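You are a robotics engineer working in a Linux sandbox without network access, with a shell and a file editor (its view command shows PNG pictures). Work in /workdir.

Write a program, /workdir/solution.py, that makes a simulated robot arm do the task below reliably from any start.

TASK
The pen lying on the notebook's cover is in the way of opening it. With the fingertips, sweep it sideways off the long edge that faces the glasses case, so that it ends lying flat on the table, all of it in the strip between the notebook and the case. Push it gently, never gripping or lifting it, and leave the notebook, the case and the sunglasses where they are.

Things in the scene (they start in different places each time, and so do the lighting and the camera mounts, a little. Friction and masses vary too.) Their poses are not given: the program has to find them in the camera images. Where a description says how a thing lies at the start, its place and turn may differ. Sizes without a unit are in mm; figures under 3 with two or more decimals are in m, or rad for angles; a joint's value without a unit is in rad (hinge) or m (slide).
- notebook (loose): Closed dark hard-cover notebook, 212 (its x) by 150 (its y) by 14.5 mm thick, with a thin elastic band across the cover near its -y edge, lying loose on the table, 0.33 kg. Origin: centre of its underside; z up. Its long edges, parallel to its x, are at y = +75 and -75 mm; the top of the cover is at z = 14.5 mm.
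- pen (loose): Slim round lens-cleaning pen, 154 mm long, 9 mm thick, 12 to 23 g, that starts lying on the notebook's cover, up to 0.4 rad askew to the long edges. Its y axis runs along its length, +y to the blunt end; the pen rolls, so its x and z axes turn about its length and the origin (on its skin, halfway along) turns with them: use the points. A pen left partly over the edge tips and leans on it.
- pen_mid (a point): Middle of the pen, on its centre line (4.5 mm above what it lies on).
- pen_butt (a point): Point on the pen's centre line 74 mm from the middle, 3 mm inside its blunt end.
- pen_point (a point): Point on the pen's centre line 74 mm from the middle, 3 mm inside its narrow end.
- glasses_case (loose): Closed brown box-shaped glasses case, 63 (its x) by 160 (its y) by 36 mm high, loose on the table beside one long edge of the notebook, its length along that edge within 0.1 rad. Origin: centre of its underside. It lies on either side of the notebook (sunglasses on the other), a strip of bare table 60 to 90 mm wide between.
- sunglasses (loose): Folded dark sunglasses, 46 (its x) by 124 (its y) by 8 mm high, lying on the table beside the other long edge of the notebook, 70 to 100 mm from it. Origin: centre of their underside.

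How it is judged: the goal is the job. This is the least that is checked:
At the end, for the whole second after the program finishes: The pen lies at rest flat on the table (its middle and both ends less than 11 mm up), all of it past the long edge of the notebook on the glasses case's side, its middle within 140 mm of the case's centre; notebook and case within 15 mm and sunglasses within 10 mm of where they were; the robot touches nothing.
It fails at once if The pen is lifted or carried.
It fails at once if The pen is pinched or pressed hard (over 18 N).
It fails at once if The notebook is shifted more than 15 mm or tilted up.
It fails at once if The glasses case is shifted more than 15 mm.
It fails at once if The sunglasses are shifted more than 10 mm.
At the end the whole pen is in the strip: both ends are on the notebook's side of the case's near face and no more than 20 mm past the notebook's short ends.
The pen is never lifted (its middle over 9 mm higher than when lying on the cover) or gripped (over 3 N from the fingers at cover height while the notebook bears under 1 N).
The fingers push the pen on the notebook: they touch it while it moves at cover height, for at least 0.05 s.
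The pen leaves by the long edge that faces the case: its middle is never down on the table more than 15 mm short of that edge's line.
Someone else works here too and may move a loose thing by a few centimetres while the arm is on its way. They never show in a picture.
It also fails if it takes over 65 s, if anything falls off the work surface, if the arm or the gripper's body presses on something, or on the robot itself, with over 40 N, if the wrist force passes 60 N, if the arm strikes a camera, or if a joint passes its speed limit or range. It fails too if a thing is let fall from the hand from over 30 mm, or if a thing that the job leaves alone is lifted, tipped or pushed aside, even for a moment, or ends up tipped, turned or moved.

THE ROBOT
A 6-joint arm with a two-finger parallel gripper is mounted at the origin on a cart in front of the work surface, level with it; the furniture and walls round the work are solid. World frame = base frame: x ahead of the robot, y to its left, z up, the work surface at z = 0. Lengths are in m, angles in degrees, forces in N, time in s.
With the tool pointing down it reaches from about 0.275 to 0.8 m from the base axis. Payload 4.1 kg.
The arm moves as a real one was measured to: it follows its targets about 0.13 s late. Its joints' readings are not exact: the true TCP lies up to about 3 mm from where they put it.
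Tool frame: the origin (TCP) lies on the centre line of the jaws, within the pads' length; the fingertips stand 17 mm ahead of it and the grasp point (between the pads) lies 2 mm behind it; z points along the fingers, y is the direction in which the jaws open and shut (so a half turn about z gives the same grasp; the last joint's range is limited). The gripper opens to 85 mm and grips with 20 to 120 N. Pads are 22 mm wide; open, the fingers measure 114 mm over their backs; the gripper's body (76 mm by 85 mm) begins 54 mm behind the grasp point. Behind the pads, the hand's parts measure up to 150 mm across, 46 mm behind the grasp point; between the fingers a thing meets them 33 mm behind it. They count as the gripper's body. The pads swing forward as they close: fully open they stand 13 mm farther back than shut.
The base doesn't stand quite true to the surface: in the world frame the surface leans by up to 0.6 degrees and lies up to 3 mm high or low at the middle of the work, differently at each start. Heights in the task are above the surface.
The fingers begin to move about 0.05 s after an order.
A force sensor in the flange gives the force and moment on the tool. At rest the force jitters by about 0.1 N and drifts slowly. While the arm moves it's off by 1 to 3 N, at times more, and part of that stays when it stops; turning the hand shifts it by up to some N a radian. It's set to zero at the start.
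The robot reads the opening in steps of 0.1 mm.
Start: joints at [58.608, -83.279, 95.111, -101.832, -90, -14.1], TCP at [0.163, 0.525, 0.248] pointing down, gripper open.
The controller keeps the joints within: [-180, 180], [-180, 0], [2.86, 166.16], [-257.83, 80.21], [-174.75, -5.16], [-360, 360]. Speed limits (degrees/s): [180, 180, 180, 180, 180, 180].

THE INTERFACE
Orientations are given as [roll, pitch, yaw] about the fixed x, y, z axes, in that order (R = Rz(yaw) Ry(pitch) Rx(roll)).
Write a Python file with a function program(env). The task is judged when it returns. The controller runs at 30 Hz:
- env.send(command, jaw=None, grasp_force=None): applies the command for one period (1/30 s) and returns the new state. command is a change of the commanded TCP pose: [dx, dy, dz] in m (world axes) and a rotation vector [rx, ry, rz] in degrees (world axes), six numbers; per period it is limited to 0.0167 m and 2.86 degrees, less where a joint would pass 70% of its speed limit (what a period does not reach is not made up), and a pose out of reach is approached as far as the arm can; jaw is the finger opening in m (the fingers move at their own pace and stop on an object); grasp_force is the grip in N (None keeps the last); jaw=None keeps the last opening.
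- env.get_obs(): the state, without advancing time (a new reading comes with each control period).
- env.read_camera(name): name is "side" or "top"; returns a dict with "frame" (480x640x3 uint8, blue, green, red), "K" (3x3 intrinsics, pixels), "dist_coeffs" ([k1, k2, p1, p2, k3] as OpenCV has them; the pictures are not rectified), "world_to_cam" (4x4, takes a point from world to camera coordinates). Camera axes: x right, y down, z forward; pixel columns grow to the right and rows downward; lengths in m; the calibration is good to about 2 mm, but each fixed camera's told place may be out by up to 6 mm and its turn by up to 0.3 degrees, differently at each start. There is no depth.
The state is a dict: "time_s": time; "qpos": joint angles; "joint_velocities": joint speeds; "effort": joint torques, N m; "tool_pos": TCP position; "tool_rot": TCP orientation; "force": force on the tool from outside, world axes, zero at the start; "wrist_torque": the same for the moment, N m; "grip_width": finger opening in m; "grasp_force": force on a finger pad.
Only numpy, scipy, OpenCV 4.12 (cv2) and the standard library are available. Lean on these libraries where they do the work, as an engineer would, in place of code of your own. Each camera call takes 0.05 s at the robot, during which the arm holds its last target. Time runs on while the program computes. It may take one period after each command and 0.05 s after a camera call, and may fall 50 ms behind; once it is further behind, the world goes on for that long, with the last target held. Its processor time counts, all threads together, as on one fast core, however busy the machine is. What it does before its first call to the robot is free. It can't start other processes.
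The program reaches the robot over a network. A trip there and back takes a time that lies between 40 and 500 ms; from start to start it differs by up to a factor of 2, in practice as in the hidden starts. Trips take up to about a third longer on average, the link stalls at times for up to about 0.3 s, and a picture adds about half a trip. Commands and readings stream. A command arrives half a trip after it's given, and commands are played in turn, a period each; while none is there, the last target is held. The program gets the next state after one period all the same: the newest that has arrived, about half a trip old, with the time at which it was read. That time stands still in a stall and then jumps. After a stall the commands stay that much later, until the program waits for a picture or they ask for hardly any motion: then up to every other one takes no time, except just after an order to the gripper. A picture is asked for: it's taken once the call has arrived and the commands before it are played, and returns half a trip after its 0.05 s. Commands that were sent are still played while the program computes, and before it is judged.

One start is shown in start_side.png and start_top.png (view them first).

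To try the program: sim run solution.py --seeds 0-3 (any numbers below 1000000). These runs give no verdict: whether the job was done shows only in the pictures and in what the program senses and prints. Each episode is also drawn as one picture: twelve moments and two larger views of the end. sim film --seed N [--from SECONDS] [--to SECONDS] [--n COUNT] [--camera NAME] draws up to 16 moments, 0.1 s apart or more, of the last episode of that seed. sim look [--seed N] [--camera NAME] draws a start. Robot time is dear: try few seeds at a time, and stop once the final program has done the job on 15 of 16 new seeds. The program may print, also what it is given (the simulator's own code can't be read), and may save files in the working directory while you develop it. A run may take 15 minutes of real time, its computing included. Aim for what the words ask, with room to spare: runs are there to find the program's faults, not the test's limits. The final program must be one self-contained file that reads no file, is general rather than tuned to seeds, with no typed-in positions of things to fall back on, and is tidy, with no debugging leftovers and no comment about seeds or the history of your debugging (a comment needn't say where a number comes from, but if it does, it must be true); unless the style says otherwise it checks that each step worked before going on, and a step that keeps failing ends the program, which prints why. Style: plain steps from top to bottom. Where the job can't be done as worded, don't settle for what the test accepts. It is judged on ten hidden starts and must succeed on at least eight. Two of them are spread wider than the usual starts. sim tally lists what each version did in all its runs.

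View /workdir/start_side.png

View /workdir/start_top.png

```bash
cd /workdir; ls -la; sim --help; sim run --help; sim look --help; sim film --help; nproc; python3 -c "import cv2,scipy;print(cv2.__version__,scipy.__version__)"
```

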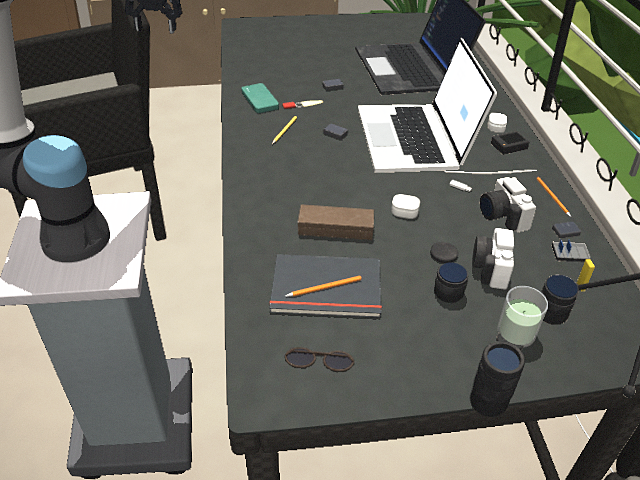

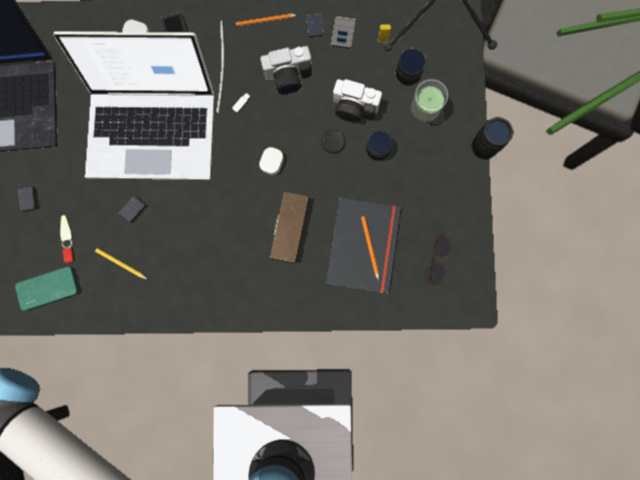

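```text
total 896
drwxr-xr-x  3 agent agent   4096 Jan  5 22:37 .
drwxr-xr-x 23 root  root    4096 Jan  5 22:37 ..
drwxr-xr-x  2 agent agent   4096 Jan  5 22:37 pics
-rw-r--r--  1 agent agent 528666 Jan  1  1970 start_side.png
-rw-r--r--  1 agent agent 372595 Jan  1  1970 start_top.png
usage: sim [-h] {run,look,film,tally} ...

positional arguments:
  {run,look,film,tally}

options:
  -h, --help            show this help message and exit
usage: sim run [-h] [--seeds SEEDS] [--film] program

positional arguments:
  program

options:
  -h, --help     show this help message and exit
  --seeds SEEDS
  --film
usage: sim look [-h] [--seed SEED] [--camera CAMERA]

options:
  -h, --help       show this help message and exit
  --seed SEED
  --camera CAMERA
usage: sim film [-h] [--seed SEED] [--from START] [--to STOP] [--n N]
                [--camera CAMERA]

options:
  -h, --help       show this help message and exit
  --seed SEED
  --from START
  --to STOP
  --n N
  --camera CAMERA
4
4.12.0 1.16.1
```

```bash
cd /workdir; for s in 0 1 2; do sim look --seed $s; done; sim look --seed 3 --camera top; ls pics; sim tally
```

```text
picture: /workdir/pics/look_1.png
picture: /workdir/pics/look_2.png
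picture: /workdir/pics/look_3.png
picture: /workdir/pics/look_4.png
look_1.png
look_2.png
look_3.png
look_4.png
no runs yet
```

View /workdir/pics/look_1.png

View /workdir/pics/look_4.png

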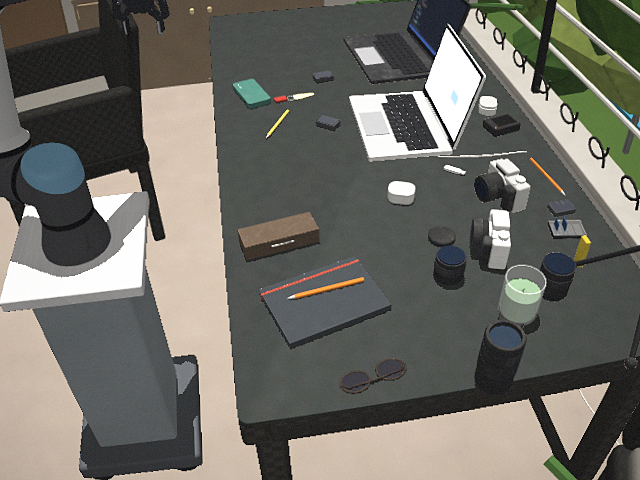

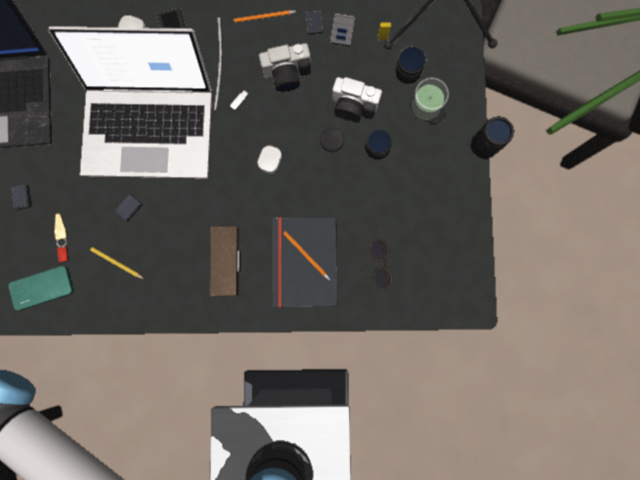

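```bash
cd /workdir; mkdir -p looks; time for s in $(seq 0 29); do for c in top side; do p=$(sim look --seed $s --camera $c | awk '{print $2}'); cp $p looks/${c}_$s.png; done; done
cat > mont.py <<E
import cv2,numpy as np
for c,(y0,y1,x0,x1) in dict(top=(130,340,170,500),side=(150,430,190,520)).items():
    ims=[]
    for s in range(30):
        im=cv2.imread(f'looks/{c}_{s}.png')[y0:y1,x0:x1].copy(); cv2.putText(im,str(s),(5,20),0,.6,(0,255,255),2); ims.append(im)
    cv2.imwrite(f'm_{c}.png',np.vstack([np.hstack(ims[i:i+6]) for i in range(0,30,6)]))
E
python3 mont.py
```

View /workdir/m_top.png

View /workdir/m_side.png

```text

real	1m8.683s
user	0m1.356s
sys	0m0.349s
```

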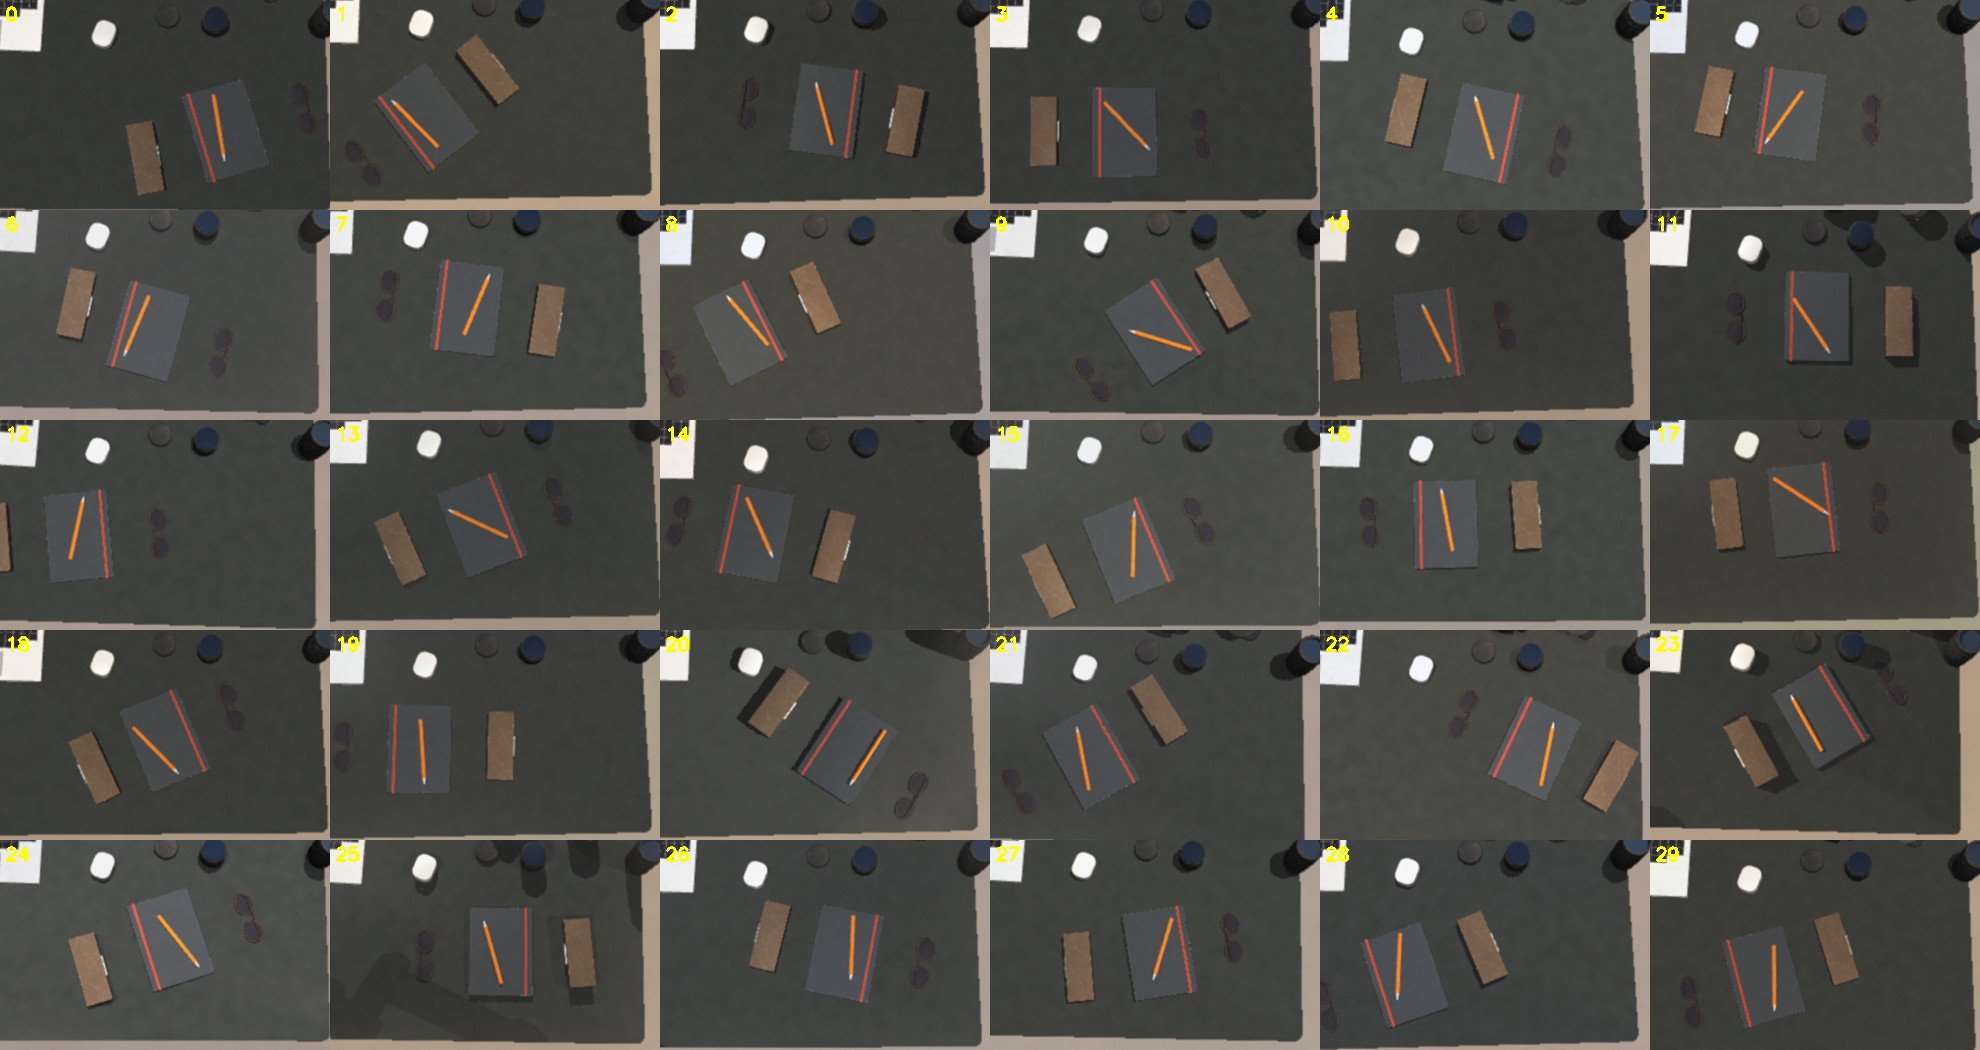

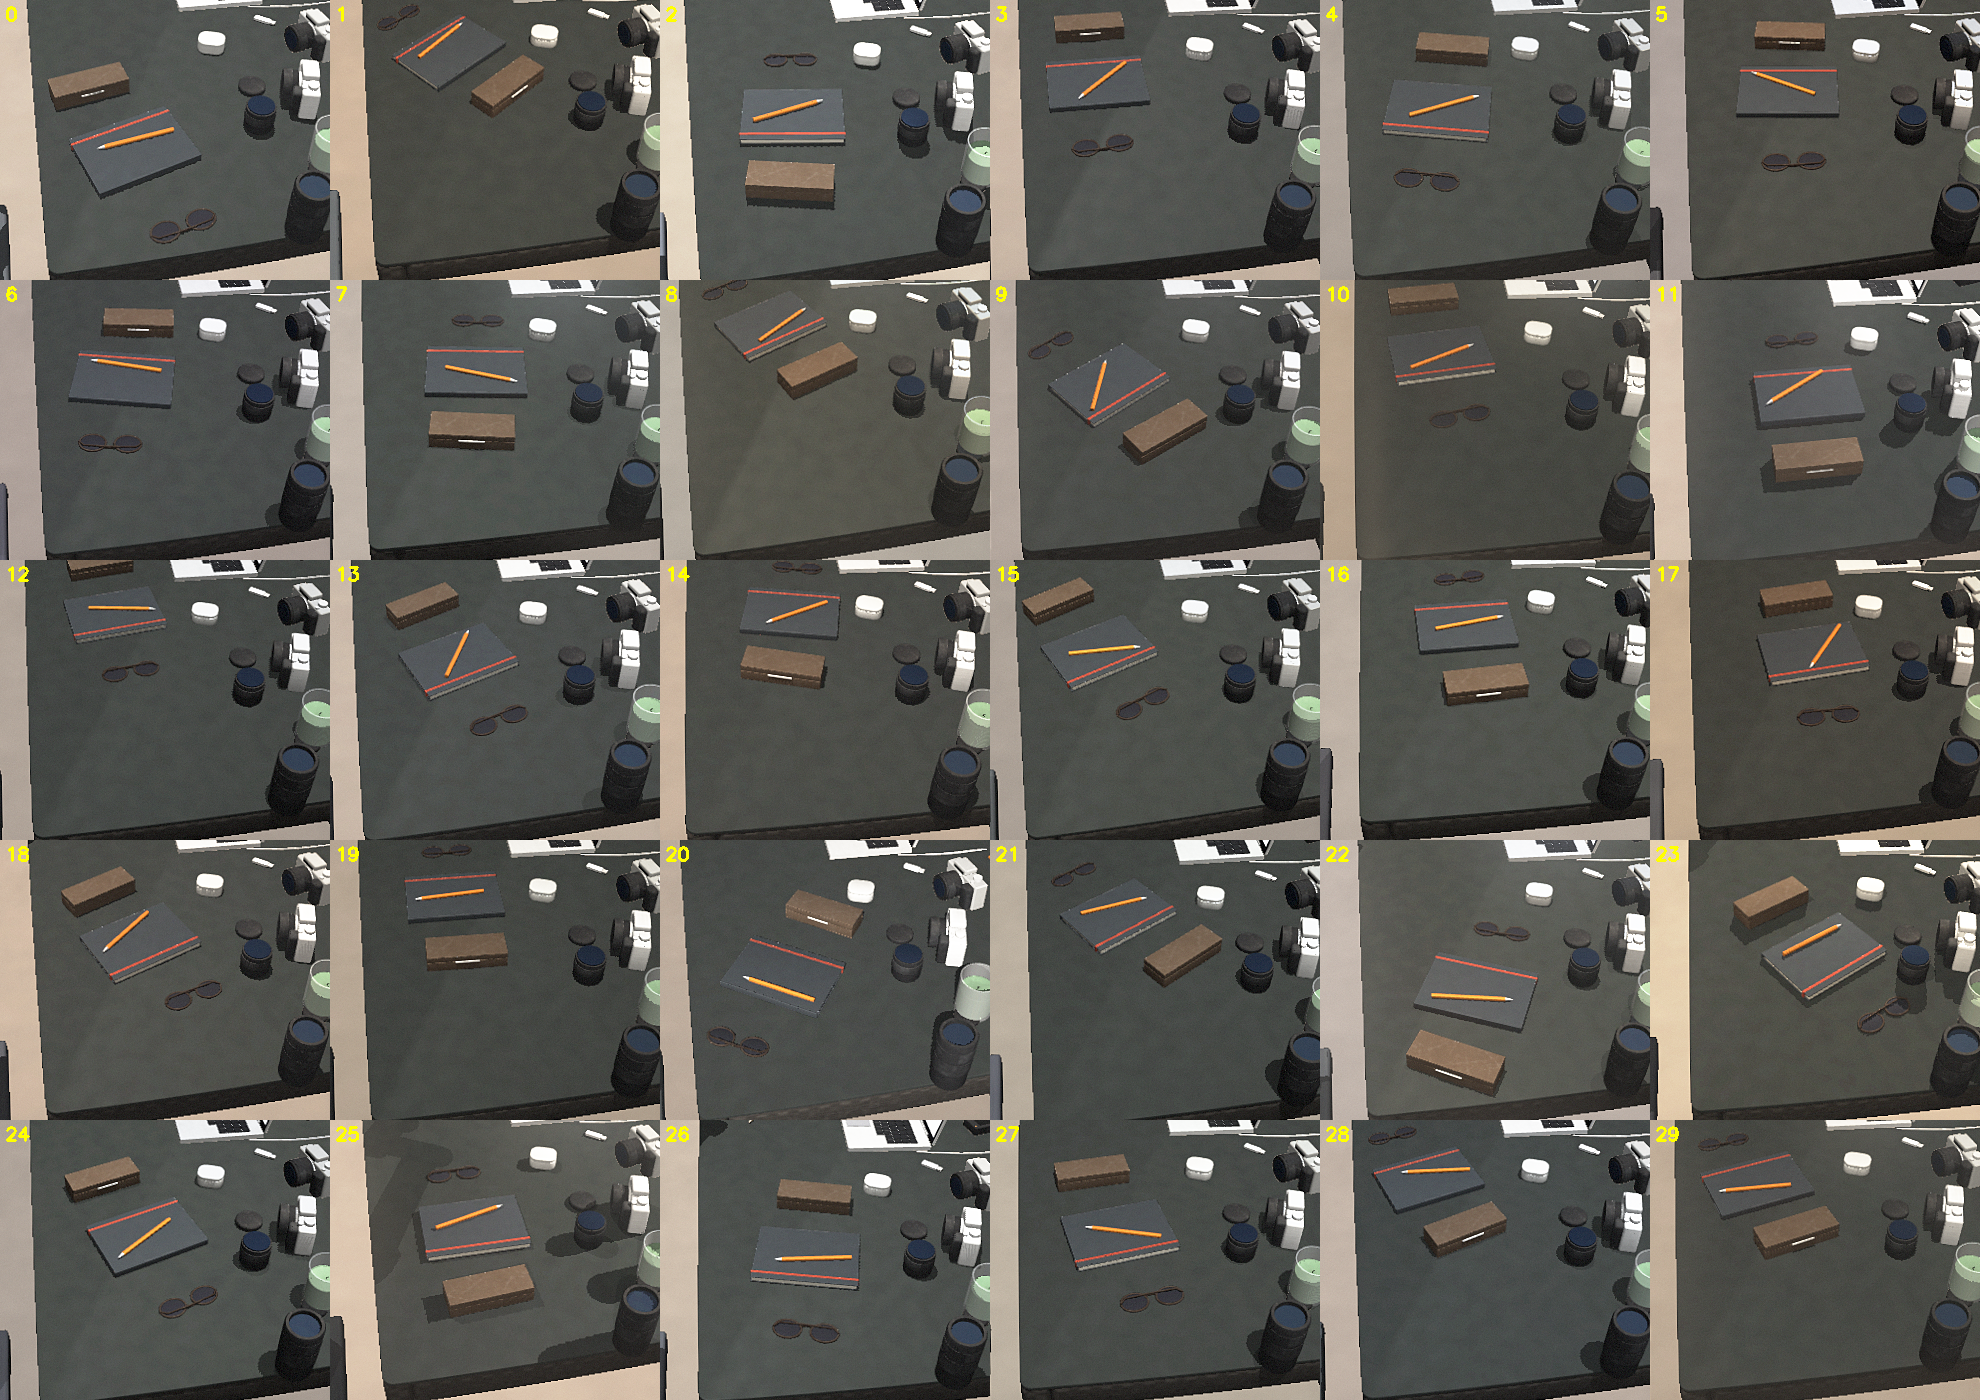

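```bash
cd /workdir; mkdir -p data; cat > cap.py <<E
import pickle,numpy as np,time
def program(env):
    o=env.get_obs(); print(o)
    d={}
    for c in ('top','side'):
        d[c]=env.read_camera(c); print(c,env.get_obs()['time_s'],d[c]['K'],d[c]['dist_coeffs'],np.linalg.inv(d[c]['world_to_cam']).round(3))
    pickle.dump(d,open('data/cap_%d.pkl'%int(d['top']['frame'].sum()%100000),'wb'))
E
sim run cap.py --seeds 0-2; ls -lt data pics | head -20
```

```bash
cd /workdir; python3 -c "
import cv2,numpy as np
a=cv2.resize(cv2.imread('looks/top_2.png')[180:300,280:450],None,fx=5,fy=5,interpolation=cv2.INTER_CUBIC)
b=cv2.resize(cv2.imread('looks/side_2.png')[230:350,240:410],None,fx=5,fy=5,interpolation=cv2.INTER_CUBIC)
c=cv2.resize(cv2.imread('looks/top_20.png')[160:310,240:410],None,fx=5,fy=5,interpolation=cv2.INTER_CUBIC)
d=cv2.resize(cv2.imread('looks/side_20.png')[190:340,240:410],None,fx=5,fy=5,interpolation=cv2.INTER_CUBIC)
cv2.imwrite('z.png',np.vstack([np.hstack([a,b]),np.hstack([c,d])]))"
```

View /workdir/z.png

```text
seed 0: ran (2.48 s)
  peaks (forces smoothed over 0.04 s; joint_speed as a share of its limit): {'wrist_N': 0.03, 'joint_speed': 0.0}
  printed:
    {'time_s': 0.0, 'qpos': array([  58.6073945 ,  -83.27941552,   95.11145236, -101.83155975,
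            -90.00021046,  -14.1009497 ]), 'joint_velocities': array([ 0.07735199, -0.0572617 , -0.19517588, -0.04273021, -0.19200237,
           -0.0033394 ]), 'effort': array([-1.19936760e-02, -2.81818724e+01, -2.26579412e+01, -2.51115390e+00,
           -4.34689288e-03,  1.40158022e-03]), 'tool_pos': array([0.16346674, 0.52512477, 0.24830186]), 'tool_rot': array([1.79999912e+02, 5.13988903e-04, 7.27083442e+01]), 'force': array([0., 0., 0.]), 'wrist_torque': array([-4.54392508e-05, -6.39344776e-04,  3.86746304e-04]), 'grasp_force': 0.0, 'grip_width': 0.085396}
    top 0.4 [[577.44236288   0.         323.32397635]
     [  0.         577.44236288 241.25976198]
     [  0.           0.           1.        ]] [-0.00097919  0.          0.          0.          0.        ] [[ 0.003 -0.99   0.138  0.364]
     [-1.    -0.002  0.004 -0.104]
     [-0.004 -0.138 -0.99   1.351]
     [ 0.     0.     0.     1.   ]]
    side 0.9833 [[645.51943038   0.         324.18653685]
     [  0.         645.51943038 233.87888475]
     [  0.           0.           1.        ]] [-0.18749089  0.          0.          0.          0.        ] [[ 0.986 -0.124  0.113  0.379]
     [-0.166 -0.645  0.746 -1.099]
     [-0.02  -0.754 -0.657  0.908]
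     [ 0.     0.     0.     1.   ]]
seed 1: ran (2.32 s)
  peaks (forces smoothed over 0.04 s; joint_speed as a share of its limit): {'wrist_N': 0.02, 'joint_speed': 0.0}
  printed:
    {'time_s': 0.0, 'qpos': array([  58.60808205,  -83.27941552,   95.11076481, -101.83224729,
            -90.00021046,  -14.10026216]), 'joint_velocities': array([-0.04041281,  0.04275121, -0.10700585, -0.02963859,  0.20969704,
            0.11980656]), 'effort': array([-2.71159220e-01, -2.78169730e+01, -2.27097180e+01, -2.52591950e+00,
           -6.54479427e-03,  3.28467422e-03]), 'tool_pos': array([0.16346414, 0.5251328 , 0.24830886]), 'tool_rot': array([ 1.79999577e+02, -8.19680374e-04,  7.27083442e+01]), 'force': array([0., 0., 0.]), 'wrist_torque': array([0.00741037, 0.00493996, 0.00279231]), 'grasp_force': 0.0, 'grip_width': 0.085396}
    top 0.35 [[577.44236288   0.         323.32397635]
     [  0.         577.44236288 241.25976198]
     [  0.           0.           1.        ]] [-0.00097919  0.          0.          0.          0.        ] [[-0.019 -0.994  0.106  0.375]
     [-1.     0.019 -0.007 -0.106]
     [ 0.005 -0.106 -0.994  1.345]
     [ 0.     0.     0.     1.   ]]
    side 0.8167 [[645.51943038   0.         324.18653685]
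     [  0.         645.51943038 233.87888475]
     [  0.           0.           1.        ]] [-0.18749089  0.          0.          0.          0.        ] [[ 0.989 -0.111  0.094  0.404]
     [-0.145 -0.676  0.722 -1.089]
     [-0.017 -0.728 -0.685  0.935]
     [ 0.     0.     0.     1.   ]]
seed 2: ran (2.19 s)
  peaks (forces smoothed over 0.04 s; joint_speed as a share of its limit): {'wrist_N': 0.02, 'joint_speed': 0.0}
  printed:
    {'time_s': 0.0, 'qpos': array([  58.60808205,  -83.27941552,   95.11145236, -101.83155975,
            -90.00021046,  -14.10026216]), 'joint_velocities': array([-0.06024499, -0.07579786,  0.12299502,  0.03344382,  0.1044646 ,
           -0.12050729]), 'effort': array([ 4.73808577e-02, -2.82737834e+01, -2.26442003e+01, -2.50762062e+00,
           -2.59302294e-03, -2.60644146e-03]), 'tool_pos': array([0.16346043, 0.52512673, 0.24830186]), 'tool_rot': array([1.79999912e+02, 5.13987848e-04, 7.27083442e+01]), 'force': array([0., 0., 0.]), 'wrist_torque': array([-0.00011376,  0.00107656,  0.00081183]), 'grasp_force': 0.0, 'grip_width': 0.085396}
    top 0.3167 [[577.44236288   0.         323.32397635]
     [  0.         577.44236288 241.25976198]
     [  0.           0.           1.        ]] [-0.00097919  0.          0.          0.          0.        ] [[-0.029 -0.99   0.136  0.347]
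     [-0.999  0.031  0.01  -0.124]
     [-0.014 -0.136 -0.991  1.371]
     [ 0.     0.     0.     1.   ]]
    side 0.7583 [[645.51943038   0.         324.18653685]
     [  0.         645.51943038 233.87888475]
     [  0.           0.           1.        ]] [-0.18749089  0.          0.          0.          0.        ] [[ 0.988 -0.109  0.111  0.399]
     [-0.155 -0.639  0.753 -1.1  ]
     [-0.012 -0.761 -0.648  0.921]
     [ 0.     0.     0.     1.   ]]
3 run
data:
total 5412
-rw-r--r-- 1 agent agent 1844192 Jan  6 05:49 cap_26137.pkl
-rw-r--r-- 1 agent agent 1844192 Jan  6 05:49 cap_46126.pkl
-rw-r--r-- 1 agent agent 1844192 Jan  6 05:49 cap_99990.pkl

pics:
total 28640
-rw-r--r-- 1 agent agent 528947 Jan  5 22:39 look_64.png
-rw-r--r-- 1 agent agent 372725 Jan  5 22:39 look_63.png
-rw-r--r-- 1 agent agent 540350 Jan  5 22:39 look_62.png
-rw-r--r-- 1 agent agent 368944 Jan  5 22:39 look_61.png
-rw-r--r-- 1 agent agent 542871 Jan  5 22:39 look_60.png
-rw-r--r-- 1 agent agent 372266 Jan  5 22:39 look_59.png
-rw-r--r-- 1 agent agent 541411 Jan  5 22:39 look_58.png
-rw-r--r-- 1 agent agent 367104 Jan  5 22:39 look_57.png
-rw-r--r-- 1 agent agent 525885 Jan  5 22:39 look_56.png
-rw-r--r-- 1 agent agent 368012 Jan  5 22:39 look_55.png
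-rw-r--r-- 1 agent agent 550747 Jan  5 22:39 look_54.png
-rw-r--r-- 1 agent agent 369623 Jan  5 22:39 look_53.png
```

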